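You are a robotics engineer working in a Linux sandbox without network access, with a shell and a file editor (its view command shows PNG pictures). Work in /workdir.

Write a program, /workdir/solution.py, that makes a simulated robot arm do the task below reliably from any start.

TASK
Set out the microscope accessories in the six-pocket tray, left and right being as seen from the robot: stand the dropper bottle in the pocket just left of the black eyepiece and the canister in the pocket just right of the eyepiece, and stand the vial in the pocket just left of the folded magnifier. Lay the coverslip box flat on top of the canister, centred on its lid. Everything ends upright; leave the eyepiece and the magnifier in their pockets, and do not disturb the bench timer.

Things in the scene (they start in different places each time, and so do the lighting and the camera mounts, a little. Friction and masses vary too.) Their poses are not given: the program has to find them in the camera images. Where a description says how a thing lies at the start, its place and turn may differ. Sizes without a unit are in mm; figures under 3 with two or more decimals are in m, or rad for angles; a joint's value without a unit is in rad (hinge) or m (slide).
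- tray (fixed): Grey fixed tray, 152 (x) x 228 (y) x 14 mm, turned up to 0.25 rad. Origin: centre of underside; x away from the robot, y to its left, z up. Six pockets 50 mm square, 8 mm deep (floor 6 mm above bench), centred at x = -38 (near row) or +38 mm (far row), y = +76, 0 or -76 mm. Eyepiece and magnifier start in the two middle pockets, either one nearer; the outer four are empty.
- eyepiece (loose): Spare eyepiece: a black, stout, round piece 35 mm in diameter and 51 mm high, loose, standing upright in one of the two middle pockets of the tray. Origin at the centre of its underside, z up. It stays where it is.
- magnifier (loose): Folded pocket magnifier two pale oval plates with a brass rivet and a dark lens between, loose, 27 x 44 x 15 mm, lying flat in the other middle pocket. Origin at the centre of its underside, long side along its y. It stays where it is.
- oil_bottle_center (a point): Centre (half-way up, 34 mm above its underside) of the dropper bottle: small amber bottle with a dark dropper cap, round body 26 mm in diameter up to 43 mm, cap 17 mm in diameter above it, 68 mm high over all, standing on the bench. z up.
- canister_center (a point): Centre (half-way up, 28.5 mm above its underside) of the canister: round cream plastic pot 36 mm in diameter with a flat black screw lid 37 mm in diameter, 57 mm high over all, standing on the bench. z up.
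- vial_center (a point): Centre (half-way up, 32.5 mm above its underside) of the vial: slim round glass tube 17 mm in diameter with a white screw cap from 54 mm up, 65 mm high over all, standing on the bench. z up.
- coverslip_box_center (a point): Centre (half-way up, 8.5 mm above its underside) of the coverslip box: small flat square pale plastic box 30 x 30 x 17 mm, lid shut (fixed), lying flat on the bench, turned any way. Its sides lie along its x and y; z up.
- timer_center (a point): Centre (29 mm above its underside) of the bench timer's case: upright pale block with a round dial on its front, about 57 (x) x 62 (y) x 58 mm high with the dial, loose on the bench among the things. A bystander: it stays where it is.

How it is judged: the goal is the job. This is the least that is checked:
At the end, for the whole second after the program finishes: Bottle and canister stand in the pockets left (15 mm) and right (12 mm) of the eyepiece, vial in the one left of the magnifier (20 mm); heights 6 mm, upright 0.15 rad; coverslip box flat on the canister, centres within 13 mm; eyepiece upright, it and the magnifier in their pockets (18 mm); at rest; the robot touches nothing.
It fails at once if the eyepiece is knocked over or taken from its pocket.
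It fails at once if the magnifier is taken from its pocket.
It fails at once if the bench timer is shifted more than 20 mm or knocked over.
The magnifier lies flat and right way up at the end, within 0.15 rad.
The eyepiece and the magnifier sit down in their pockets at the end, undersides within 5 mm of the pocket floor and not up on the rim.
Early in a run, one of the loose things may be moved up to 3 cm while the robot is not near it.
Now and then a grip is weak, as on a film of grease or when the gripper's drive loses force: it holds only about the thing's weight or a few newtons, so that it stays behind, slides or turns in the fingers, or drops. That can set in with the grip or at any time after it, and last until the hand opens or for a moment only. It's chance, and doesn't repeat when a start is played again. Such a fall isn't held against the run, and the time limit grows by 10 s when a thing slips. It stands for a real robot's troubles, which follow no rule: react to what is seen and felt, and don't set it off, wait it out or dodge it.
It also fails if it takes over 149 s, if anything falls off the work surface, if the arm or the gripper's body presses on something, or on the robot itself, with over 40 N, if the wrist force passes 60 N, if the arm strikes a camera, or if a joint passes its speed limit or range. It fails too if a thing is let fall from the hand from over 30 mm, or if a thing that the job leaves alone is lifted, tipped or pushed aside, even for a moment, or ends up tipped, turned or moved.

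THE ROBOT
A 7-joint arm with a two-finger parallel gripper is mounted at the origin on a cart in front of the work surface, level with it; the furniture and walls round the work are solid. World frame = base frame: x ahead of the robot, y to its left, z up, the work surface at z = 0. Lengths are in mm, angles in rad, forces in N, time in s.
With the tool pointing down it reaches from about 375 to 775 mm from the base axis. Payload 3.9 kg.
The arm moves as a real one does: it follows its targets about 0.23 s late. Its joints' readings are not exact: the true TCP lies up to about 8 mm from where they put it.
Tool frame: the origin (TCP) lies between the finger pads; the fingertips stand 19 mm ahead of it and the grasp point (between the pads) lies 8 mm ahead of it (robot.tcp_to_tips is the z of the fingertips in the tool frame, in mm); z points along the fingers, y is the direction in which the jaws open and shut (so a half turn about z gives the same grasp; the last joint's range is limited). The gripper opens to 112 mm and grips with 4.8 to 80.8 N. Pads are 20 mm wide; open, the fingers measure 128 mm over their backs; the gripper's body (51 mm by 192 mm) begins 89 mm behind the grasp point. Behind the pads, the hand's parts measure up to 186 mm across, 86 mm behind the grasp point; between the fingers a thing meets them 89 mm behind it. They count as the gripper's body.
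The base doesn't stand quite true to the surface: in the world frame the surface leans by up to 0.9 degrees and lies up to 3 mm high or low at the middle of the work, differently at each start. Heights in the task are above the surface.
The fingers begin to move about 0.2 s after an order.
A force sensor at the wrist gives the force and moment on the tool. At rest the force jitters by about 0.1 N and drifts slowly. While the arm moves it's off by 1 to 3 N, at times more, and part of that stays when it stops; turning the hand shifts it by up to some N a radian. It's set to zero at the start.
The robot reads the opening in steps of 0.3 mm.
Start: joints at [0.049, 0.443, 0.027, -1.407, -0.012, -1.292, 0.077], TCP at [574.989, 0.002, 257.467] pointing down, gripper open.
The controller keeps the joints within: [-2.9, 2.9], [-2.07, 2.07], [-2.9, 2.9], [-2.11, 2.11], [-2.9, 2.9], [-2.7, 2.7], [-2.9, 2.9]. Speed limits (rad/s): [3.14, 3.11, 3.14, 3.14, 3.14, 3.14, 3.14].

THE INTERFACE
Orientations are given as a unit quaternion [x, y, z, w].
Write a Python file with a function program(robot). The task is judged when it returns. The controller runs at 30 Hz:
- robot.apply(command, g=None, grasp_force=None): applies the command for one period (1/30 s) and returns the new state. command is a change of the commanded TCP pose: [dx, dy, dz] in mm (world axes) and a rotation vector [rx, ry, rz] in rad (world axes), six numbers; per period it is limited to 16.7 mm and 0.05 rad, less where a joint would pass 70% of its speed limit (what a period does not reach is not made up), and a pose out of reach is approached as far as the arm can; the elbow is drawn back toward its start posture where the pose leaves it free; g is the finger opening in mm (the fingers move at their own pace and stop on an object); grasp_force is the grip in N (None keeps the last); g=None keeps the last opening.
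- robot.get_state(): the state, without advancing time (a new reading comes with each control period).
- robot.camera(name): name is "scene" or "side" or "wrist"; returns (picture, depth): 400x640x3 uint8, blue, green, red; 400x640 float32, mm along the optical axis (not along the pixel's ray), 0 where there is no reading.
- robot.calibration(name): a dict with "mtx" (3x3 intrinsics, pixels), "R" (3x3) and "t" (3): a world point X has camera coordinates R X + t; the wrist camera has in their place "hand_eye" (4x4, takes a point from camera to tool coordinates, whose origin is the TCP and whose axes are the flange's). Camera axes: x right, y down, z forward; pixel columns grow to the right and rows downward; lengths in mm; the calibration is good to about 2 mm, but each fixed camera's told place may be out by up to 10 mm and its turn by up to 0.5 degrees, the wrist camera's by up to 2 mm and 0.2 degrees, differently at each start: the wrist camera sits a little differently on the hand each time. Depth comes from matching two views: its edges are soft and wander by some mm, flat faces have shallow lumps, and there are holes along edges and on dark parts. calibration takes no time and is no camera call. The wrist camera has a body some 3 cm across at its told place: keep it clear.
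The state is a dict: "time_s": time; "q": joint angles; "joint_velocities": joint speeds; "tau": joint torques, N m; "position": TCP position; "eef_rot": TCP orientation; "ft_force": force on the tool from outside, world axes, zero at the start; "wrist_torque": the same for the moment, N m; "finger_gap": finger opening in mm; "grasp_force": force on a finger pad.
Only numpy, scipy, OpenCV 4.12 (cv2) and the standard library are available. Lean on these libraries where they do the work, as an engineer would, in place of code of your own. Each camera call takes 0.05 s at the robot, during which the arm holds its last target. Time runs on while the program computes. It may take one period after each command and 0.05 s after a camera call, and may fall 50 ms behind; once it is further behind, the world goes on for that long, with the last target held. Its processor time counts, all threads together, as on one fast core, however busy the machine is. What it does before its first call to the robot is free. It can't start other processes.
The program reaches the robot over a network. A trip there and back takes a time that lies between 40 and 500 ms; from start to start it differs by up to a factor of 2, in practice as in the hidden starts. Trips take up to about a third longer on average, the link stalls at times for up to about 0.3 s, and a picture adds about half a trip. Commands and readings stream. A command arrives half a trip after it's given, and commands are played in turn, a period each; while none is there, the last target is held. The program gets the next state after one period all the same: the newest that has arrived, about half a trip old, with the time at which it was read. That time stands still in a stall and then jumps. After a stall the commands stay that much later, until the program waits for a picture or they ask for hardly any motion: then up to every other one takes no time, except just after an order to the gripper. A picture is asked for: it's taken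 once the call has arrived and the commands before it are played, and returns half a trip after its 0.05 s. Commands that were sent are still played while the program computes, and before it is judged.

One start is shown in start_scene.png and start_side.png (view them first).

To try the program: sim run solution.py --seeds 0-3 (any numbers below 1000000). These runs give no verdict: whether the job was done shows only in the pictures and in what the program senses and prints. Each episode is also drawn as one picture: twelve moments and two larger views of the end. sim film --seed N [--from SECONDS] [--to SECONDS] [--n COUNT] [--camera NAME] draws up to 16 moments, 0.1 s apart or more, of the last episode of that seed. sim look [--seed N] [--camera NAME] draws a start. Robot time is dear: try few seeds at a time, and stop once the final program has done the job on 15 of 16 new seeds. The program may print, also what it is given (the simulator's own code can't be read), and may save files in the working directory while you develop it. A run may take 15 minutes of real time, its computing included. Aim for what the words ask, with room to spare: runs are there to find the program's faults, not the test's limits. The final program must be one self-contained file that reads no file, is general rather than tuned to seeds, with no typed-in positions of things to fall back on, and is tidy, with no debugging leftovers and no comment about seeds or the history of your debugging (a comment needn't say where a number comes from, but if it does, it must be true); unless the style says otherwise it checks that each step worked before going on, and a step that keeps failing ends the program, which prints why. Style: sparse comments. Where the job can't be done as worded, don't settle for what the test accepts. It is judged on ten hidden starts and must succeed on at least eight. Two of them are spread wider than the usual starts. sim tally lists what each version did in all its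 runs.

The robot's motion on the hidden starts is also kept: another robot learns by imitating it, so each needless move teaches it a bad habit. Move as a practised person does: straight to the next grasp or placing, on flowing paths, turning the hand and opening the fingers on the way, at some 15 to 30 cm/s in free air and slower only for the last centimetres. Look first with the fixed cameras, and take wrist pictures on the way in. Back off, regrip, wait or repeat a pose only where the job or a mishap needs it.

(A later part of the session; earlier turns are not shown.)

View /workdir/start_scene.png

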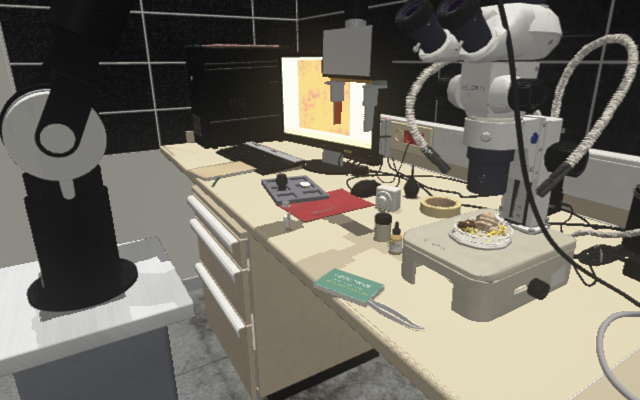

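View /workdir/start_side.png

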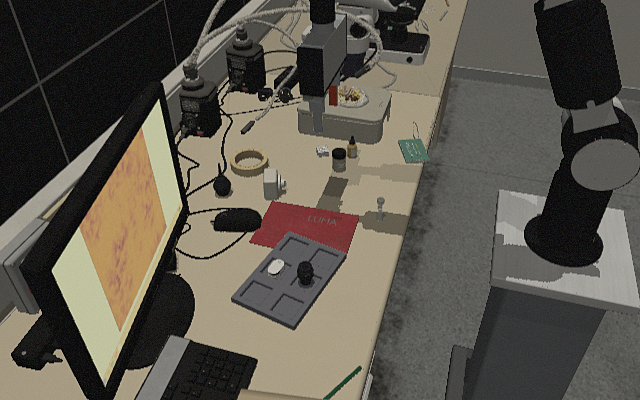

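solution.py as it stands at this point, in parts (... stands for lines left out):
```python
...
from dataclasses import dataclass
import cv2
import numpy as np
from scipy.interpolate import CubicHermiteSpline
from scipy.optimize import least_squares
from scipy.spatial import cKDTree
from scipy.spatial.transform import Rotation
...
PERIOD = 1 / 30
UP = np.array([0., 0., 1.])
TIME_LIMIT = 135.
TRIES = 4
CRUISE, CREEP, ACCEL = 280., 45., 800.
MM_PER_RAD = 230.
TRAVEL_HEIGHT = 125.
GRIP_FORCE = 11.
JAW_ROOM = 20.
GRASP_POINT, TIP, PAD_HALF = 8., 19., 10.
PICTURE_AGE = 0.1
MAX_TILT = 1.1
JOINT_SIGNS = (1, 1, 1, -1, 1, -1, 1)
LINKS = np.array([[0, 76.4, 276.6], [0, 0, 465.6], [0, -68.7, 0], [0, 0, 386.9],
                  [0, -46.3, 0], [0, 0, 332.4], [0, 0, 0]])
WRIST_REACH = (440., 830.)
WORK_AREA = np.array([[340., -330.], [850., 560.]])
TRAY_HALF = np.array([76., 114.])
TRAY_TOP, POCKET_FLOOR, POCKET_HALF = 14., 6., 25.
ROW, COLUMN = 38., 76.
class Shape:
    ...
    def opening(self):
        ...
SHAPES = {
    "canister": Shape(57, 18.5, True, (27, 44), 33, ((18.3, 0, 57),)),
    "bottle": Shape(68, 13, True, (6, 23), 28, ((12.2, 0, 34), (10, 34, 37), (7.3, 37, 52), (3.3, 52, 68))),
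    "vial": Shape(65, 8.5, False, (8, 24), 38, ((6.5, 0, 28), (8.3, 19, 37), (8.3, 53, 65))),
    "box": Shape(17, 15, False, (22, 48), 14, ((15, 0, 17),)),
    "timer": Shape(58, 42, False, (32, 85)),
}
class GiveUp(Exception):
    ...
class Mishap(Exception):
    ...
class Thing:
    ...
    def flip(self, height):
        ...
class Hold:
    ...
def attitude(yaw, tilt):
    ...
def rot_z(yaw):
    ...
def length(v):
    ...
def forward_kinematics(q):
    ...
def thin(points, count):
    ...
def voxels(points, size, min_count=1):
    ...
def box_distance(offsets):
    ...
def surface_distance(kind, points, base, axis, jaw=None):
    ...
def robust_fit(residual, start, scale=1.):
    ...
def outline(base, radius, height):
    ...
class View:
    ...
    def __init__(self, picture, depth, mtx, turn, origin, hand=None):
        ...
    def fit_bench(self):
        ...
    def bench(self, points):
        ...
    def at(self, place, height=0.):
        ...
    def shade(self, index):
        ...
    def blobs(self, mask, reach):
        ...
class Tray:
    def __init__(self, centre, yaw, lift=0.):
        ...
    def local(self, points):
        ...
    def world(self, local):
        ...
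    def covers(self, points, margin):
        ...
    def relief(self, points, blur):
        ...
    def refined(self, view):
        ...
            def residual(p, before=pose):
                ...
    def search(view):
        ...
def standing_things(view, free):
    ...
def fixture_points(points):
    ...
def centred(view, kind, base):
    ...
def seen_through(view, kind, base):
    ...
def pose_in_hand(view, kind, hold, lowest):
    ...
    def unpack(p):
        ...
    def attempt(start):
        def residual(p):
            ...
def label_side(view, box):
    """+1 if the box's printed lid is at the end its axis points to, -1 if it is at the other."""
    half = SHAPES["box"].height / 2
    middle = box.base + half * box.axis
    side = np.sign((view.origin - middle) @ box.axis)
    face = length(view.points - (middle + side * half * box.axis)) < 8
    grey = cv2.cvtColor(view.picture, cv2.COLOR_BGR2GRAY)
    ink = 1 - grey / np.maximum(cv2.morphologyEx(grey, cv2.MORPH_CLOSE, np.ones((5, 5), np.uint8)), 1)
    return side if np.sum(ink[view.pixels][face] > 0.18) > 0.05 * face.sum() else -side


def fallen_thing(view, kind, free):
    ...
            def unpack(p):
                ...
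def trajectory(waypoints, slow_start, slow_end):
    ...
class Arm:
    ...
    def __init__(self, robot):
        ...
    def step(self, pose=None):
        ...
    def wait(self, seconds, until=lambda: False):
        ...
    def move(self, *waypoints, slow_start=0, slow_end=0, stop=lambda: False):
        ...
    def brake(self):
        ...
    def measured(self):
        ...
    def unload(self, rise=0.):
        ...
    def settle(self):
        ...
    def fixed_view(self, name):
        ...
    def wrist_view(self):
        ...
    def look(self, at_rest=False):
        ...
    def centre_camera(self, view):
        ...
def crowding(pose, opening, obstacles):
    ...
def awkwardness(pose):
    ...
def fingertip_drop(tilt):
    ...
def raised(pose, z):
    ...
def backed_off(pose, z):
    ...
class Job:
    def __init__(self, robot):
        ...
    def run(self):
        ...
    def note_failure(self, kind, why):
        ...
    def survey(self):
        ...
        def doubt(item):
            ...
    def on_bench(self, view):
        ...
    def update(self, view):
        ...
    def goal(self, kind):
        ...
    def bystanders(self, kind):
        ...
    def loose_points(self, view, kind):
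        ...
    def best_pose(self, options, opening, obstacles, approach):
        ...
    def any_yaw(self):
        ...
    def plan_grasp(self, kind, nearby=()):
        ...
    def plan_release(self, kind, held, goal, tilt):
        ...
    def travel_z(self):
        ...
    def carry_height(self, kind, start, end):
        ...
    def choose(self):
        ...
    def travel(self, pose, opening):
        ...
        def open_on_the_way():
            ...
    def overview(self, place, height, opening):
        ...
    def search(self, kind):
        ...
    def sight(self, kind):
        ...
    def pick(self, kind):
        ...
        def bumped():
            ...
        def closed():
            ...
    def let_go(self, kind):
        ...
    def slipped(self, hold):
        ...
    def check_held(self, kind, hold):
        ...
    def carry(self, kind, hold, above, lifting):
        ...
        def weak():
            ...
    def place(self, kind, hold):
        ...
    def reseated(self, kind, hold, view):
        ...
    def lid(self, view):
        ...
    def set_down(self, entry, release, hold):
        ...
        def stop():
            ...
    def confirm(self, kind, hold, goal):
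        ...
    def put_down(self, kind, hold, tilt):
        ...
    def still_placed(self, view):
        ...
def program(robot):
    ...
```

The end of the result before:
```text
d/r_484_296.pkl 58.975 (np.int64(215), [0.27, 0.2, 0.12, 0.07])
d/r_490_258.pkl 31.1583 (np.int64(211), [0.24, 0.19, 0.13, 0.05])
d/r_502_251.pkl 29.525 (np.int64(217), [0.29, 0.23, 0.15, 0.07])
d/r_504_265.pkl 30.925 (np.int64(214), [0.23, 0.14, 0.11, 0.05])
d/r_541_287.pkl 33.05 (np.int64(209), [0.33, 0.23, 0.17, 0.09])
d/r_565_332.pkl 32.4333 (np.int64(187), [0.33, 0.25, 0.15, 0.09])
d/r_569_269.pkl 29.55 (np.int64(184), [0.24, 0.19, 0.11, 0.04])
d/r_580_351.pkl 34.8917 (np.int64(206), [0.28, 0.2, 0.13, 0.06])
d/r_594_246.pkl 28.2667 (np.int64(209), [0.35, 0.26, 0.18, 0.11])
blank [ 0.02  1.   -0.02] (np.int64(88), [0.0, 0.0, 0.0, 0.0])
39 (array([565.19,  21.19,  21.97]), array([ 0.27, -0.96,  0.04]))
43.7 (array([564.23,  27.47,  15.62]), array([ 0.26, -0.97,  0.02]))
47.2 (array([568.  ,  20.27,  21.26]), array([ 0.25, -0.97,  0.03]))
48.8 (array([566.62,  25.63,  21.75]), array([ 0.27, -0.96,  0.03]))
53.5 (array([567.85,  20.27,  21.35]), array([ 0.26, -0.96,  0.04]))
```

```bash
cd /workdir; sed -i 's/\[face\] > 0.18) > 0.05/[face] > 0.14) > 0.05/' solution.py; (cat solution.py rec_tail.py hook.py; echo 'DROP=("vial","bottle","canister","box")') > dev.py
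(cat solution.py rec_tail.py; cat <<'E'
_ls=label_side;_n=[0]
def label_side(v,b):
    _n[0]+=1;r=_ls(v,b);print('label',r);return -r if _n[0]==1 else r
def hook(job): job.box_tumbled=True
E
) > dev2.py; sim run dev.py --seeds 9-11 | grep -v -E 'pose_in_hand| lid '; sim run dev2.py --seeds 12 | tail -24
```

```text
seed 9: ran (51.7 s, 1.07 s of it while the program computed)
  peaks (forces smoothed over 0.04 s; joint_speed as a share of its limit): {'wrist_N': 13.43, 'joint_speed': 0.47}
  printed:
        2.33 sight ('bottle', array([ 537.33, -116.75,    5.83]), array([0., 0., 1.]))
        3.73 pick ('bottle', array([ 537.33, -116.75,   41.83,    0.  ,    0.  ]), array([-0.29, -0.  , 37.03]), 0.0, 25.7)
    DROP bottle 4.8583
    5.6 s, bottle: it slipped out of the fingers
        6.85 fallen_thing (array([523.75,  81.82,  23.92]), array([-0.03,  0.97,  0.22]))
        10.49 fallen_thing (array([521.82,  83.09,  20.14]), array([-0.05,  0.97,  0.23]))
        10.49 sight ('bottle', array([521.82,  83.09,  20.14]), array([-0.05,  0.97,  0.23]))
        11.97 pick ('bottle', array([519.94, 117.61,  39.32,  -1.52,  -0.46]), array([22.25,  0.  , 32.92]), 0.89, 25.7)
        13.17 set_down (True, array([519.94, 117.61,  39.32,  -1.52,  -0.46]), array([ 0.82, -0.15,  2.14]), array([552.65, 174.94]), 0.135, 0.1)
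    13.7 s, bottle: the grip went weak
        15.57 fallen_thing (array([523.55,  81.2 ,  20.54]), array([-0.05,  0.98,  0.21]))
        15.57 sight ('bottle', array([523.55,  81.2 ,  20.54]), array([-0.05,  0.98,  0.21]))
        16.99 pick ('bottle', array([521.62, 115.94,  39.41,  -1.52,  -0.46]), array([22.67,  0.  , 33.03]), 0.9, 25.5)
        23.29 set_down (True, array([509.73, 253.38,  44.23,   0.84,   0.9 ]), array([-0.88, -1.03,  2.43]), array([549.82, 174.46]), 0.135, 0.1)
        26.18 sight ('canister', array([543.45, -31.68,   4.71]), array([0., 0., 1.]))
        27.55 pick ('canister', array([543.45, -31.68,  45.71,   0.84,   0.  ]), array([ 0.83, -0.  , 41.95]), 0.0, 36.6)
    DROP canister 28.325
    29.1 s, canister: it slipped out of the fingers
        30.4 fallen_thing (array([522.1 ,  81.25,  27.57]), array([-0.48,  0.85,  0.24]))
        33.9 fallen_thing (array([516.66,  83.72,  24.91]), array([-0.46,  0.85,  0.24]))
        33.9 sight ('canister', array([516.66,  83.72,  24.91]), array([-0.46,  0.85,  0.24]))
        35.33 pick ('canister', array([497.93, 118.25,  40.99,   2.07,   0.45]), array([-25.36,   0.  ,  31.18]), -0.88, 36.6)
        40.78 set_down (True, array([524.01,  75.22,  49.36,   1.28,  -0.88]), array([0.47, 0.34, 0.31]), array([553.96, 162.63]), 0.13, 0.2)
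        43.6 sight ('vial', array([ 480.81, -191.65,    6.1 ]), array([0., 0., 1.]))
        45.17 pick ('vial', array([ 480.81, -191.65,   52.1 ,    1.81,    0.  ]), array([ 0.78, -0.  , 47.17]), 0.0, 16.5)
    DROP vial 46.1667
    46.8 s, vial: it slipped out of the fingers
        48.28 fallen_thing (array([526.73, -11.82,  14.25]), array([ 0.2 ,  0.98, -0.  ]))
        50.28 fallen_thing (array([523.09,  -8.45,  10.31]), array([ 0.2 ,  0.98, -0.01]))
        50.28 sight ('vial', array([523.09,  -8.45,  10.31]), array([ 0.2 ,  0.98, -0.01]))
    Stopped there is no room for the hand at the vial
    /workdir/d/r_555_172.pkl
seed 10: ran (22.56 s, 0.58 s of it while the program computed)
  peaks (forces smoothed over 0.04 s; joint_speed as a share of its limit): {'wrist_N': 1.88, 'joint_speed': 0.22}
  printed:
        2.13 sight ('vial', array([585.27, -74.23,   5.85]), array([0., 0., 1.]))
        3.48 pick ('vial', array([585.27, -74.23,  51.85,   0.  ,   0.  ]), array([-0.54,  0.  , 46.85]), 0.0, 16.5)
        5.34 set_down (True, array([585.27, -74.23,  51.85,   0.  ,   0.  ]), array([ 1.04, -0.53, -0.94]), array([553.99, 212.32]), -0.177, 0.1)
    5.8 s, vial: the grip went weak
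        7.39 sight ('vial', array([585.72, -74.65,   3.86]), array([0., 0., 1.]))
        8.77 pick ('vial', array([585.72, -74.65,  49.86,   0.  ,   0.  ]), array([-0.81,  0.  , 46.9 ]), 0.0, 16.8)
        10.63 set_down (True, array([585.72, -74.65,  49.86,   0.  ,   0.  ]), array([ 1.22, -0.2 , -1.35]), array([553.99, 212.32]), -0.177, 0.1)
    11.0 s, vial: the grip went weak
        12.59 sight ('vial', array([586.1 , -75.45,   3.89]), array([0., 0., 1.]))
        14.03 pick ('vial', array([586.1 , -75.45,  49.89,   0.  ,   0.  ]), array([-0.58, -0.  , 46.71]), 0.0, 16.5)
    DROP vial 15.1917
    15.9 s, vial: it slipped out of the fingers
        17.26 fallen_thing (array([566.6 , 141.6 ,  28.73]), array([-0.12,  0.99,  0.01]))
        21.13 fallen_thing (array([564.04, 138.07,  23.47]), array([-0.11,  0.99,  0.02]))
        21.13 sight ('vial', array([564.04, 138.07,  23.47]), array([-0.11,  0.99,  0.02]))
    Stopped there is no room for the hand at the vial
    /workdir/d/r_552_213.pkl
seed 11: ran (78.18 s, 1.66 s of it while the program computed)
  peaks (forces smoothed over 0.04 s; joint_speed as a share of its limit): {'wrist_N': 16.08, 'joint_speed': 0.69}
  printed:
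        2.27 sight ('bottle', array([660.6 , -51.32,   2.41]), array([0., 0., 1.]))
        3.64 pick ('bottle', array([660.6 , -51.32,  38.41,   0.  ,   0.  ]), array([-0.67, -0.  , 36.94]), 0.0, 25.7)
    DROP bottle 4.7083
    5.4 s, bottle: it slipped out of the fingers
        6.8 fallen_thing (array([628.43, 122.7 ,   3.48]), array([-0.02, -0.02,  1.  ]))
        8.5 fallen_thing (array([629.09, 118.93,   3.73]), array([-0.02, -0.01,  1.  ]))
        8.5 sight ('bottle', array([629.09, 118.93,   3.73]), array([-0.02, -0.01,  1.  ]))
        9.87 pick ('bottle', array([629.09, 118.93,  39.73,   0.  ,   0.  ]), array([-0.78, -0.  , 36.96]), 0.0, 25.7)
        13.89 set_down (True, array([559.08, 430.23,  42.65,   0.  ,   0.  ]), array([ 0.66, -0.12,  0.09]), array([576.92, 347.33]), -0.243, 0.1)
        17.38 sight ('vial', array([528.04, -81.57,   0.53]), array([0., 0., 1.]))
        18.71 pick ('vial', array([528.04, -81.57,  46.53,   0.  ,   0.  ]), array([-0.55, -0.  , 46.9 ]), 0.0, 16.5)
    DROP vial 19.4417
    20.1 s, vial: it slipped out of the fingers
        21.43 fallen_thing (array([586.9 ,  54.24,  12.45]), array([0.5 , 0.87, 0.01]))
        24.77 fallen_thing (array([585.41,  51.52,   9.62]), array([0.49, 0.87, 0.02]))
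        24.77 sight ('vial', array([585.41,  51.52,   9.62]), array([0.49, 0.87, 0.02]))
        26.32 pick ('vial', array([608.15,  91.54,  22.96,   1.05,   0.53]), array([-32.75,  -0.  ,  35.54]), -1.03, 16.5)
        32.39 set_down (True, array([639.09, 393.77,  52.12,   1.58,  -1.03]), array([1.11, 0.49, 0.34]), array([583.03, 342.32]), -0.255, 0.3)
        36.17 sight ('canister', array([ 500.45, -165.58,    0.79]), array([0., 0., 1.]))
        37.54 pick ('canister', array([ 500.45, -165.58,   41.79,    1.58,    0.  ]), array([ 0.43, -0.  , 42.06]), 0.0, 36.6)
    DROP canister 38.3083
    39.1 s, canister: it slipped out of the fingers
        40.63 fallen_thing (array([553.59, -24.17,  18.56]), array([0.96, 0.26, 0.04]))
        44.22 fallen_thing (array([550.62, -23.7 ,  15.96]), array([0.97, 0.26, 0.05]))
        44.22 sight ('canister', array([550.62, -23.7 ,  15.96]), array([0.97, 0.26, 0.05]))
        45.83 pick ('canister', array([590.15, -13.22,  24.79,   0.26,   0.52]), array([-30.55,  -0.  ,  28.7 ]), -1.0, 36.6)
        52.4 set_down (True, array([525.44, 265.7 ,  41.43,   1.31,  -1.  ]), array([0.53, 0.29, 2.28]), array([583.15, 337.4 ]), -0.251, 0.1)
        55.64 sight ('box', array([541.3 ,   6.58,  -0.03]), array([0., 0., 1.]))
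        57.08 pick ('box', array([541.3 ,   6.58,  21.97,   2.12,   0.  ]), array([-0.33, -0.  , 23.04]), 0.0, 30.4)
    DROP box 58.4417
    59.1 s, box: it slipped out of the fingers
        62.09 sight ('box', array([562.27, 175.54,  16.87]), array([-0., -0., -1.]))
        64.32 sight ('box', array([564.05, 170.63,  14.19]), array([-0., -0., -1.]))
        65.92 pick ('box', array([565.02, 165.05,  20.7 ,   1.74,  -0.79]), array([-0.36, -0.  , 10.91]), 2.36, 30.4)
        69.55 set_down (True, array([536.47,  24.67,  20.41,   1.74,   0.79]), array([0.01, 0.04, 3.15]), array([581.93, 346.21]), -0.238, 0.2)
    70.0 s, box: it had to be laid on its side to be taken afresh
        71.88 fallen_thing (array([546.54,  -1.73,  15.14]), array([-0.19,  0.98,  0.01]))
        74.03 fallen_thing (array([541.31,   2.39,  11.97]), array([-0.17,  0.98, -0.  ]))
        74.03 sight ('box', array([538.36,  19.13,  11.94]), array([ 0.17, -0.98,  0.  ]))
        76.61 fallen_thing (array([546.07,  -3.72,  13.89]), array([-0.17,  0.99, -0.02]))
        76.61 sight ('box', array([543.22,  13.03,  13.58]), array([ 0.17, -0.99,  0.02]))
    Stopped there is no room for the hand at the box
    /workdir/d/r_582_346.pkl
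seed 9 drawn, picture: /workdir/pics/film_22_9.png
seed 10 drawn, picture: /workdir/pics/film_22_10.png
seed 11 drawn, picture: /workdir/pics/film_22_11.png
3 run
        44.35 sight ('box', array([ 566.03, -163.78,   18.95]), array([0.17, 0.98, 0.03]))
        45.88 pick ('box', array([ 570.01, -141.33,   28.46,   -1.75,   -0.65]), array([11.08,  0.  , 21.89]), 0.89, 30.1)
        50.5 pose_in_hand (array([14.17,  0.  , 22.38]), 0.891)
    Traceback (most recent call last):
      File "/workdir/dev2.py", line 1096, in program
        try: job.run(); print('Done',job.arm.state['time_s'])
             ~~~~~~~^^
      File "/workdir/dev2.py", line 595, in run
        self.place(kind, self.pick(kind))
        ~~~~~~~~~~^^^^^^^^^^^^^^^^^^^^^^^
      File "/workdir/dev2.py", line 976, in place
        goal = self.lid(view) if kind == "box" else self.goal(kind)
               ~~~~~~~~^^^^^^
      File "/workdir/dev2.py", line 1082, in g
        r=f(*a,**k); print('   ',round(REC.r.get_state()['time_s'],2),name,show(a,r)); return r
                                                                           ~~~~^^^^^
      File "/workdir/dev2.py", line 1090, in <lambda>
        _trace(Job,'lid',lambda a,r:r-a[2])
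                                      ~^^^
    IndexError: tuple index out of range
    
    /workdir/d/r_524_314.pkl
seed 12 drawn, picture: /workdir/pics/film_23_12.png
1 run
```

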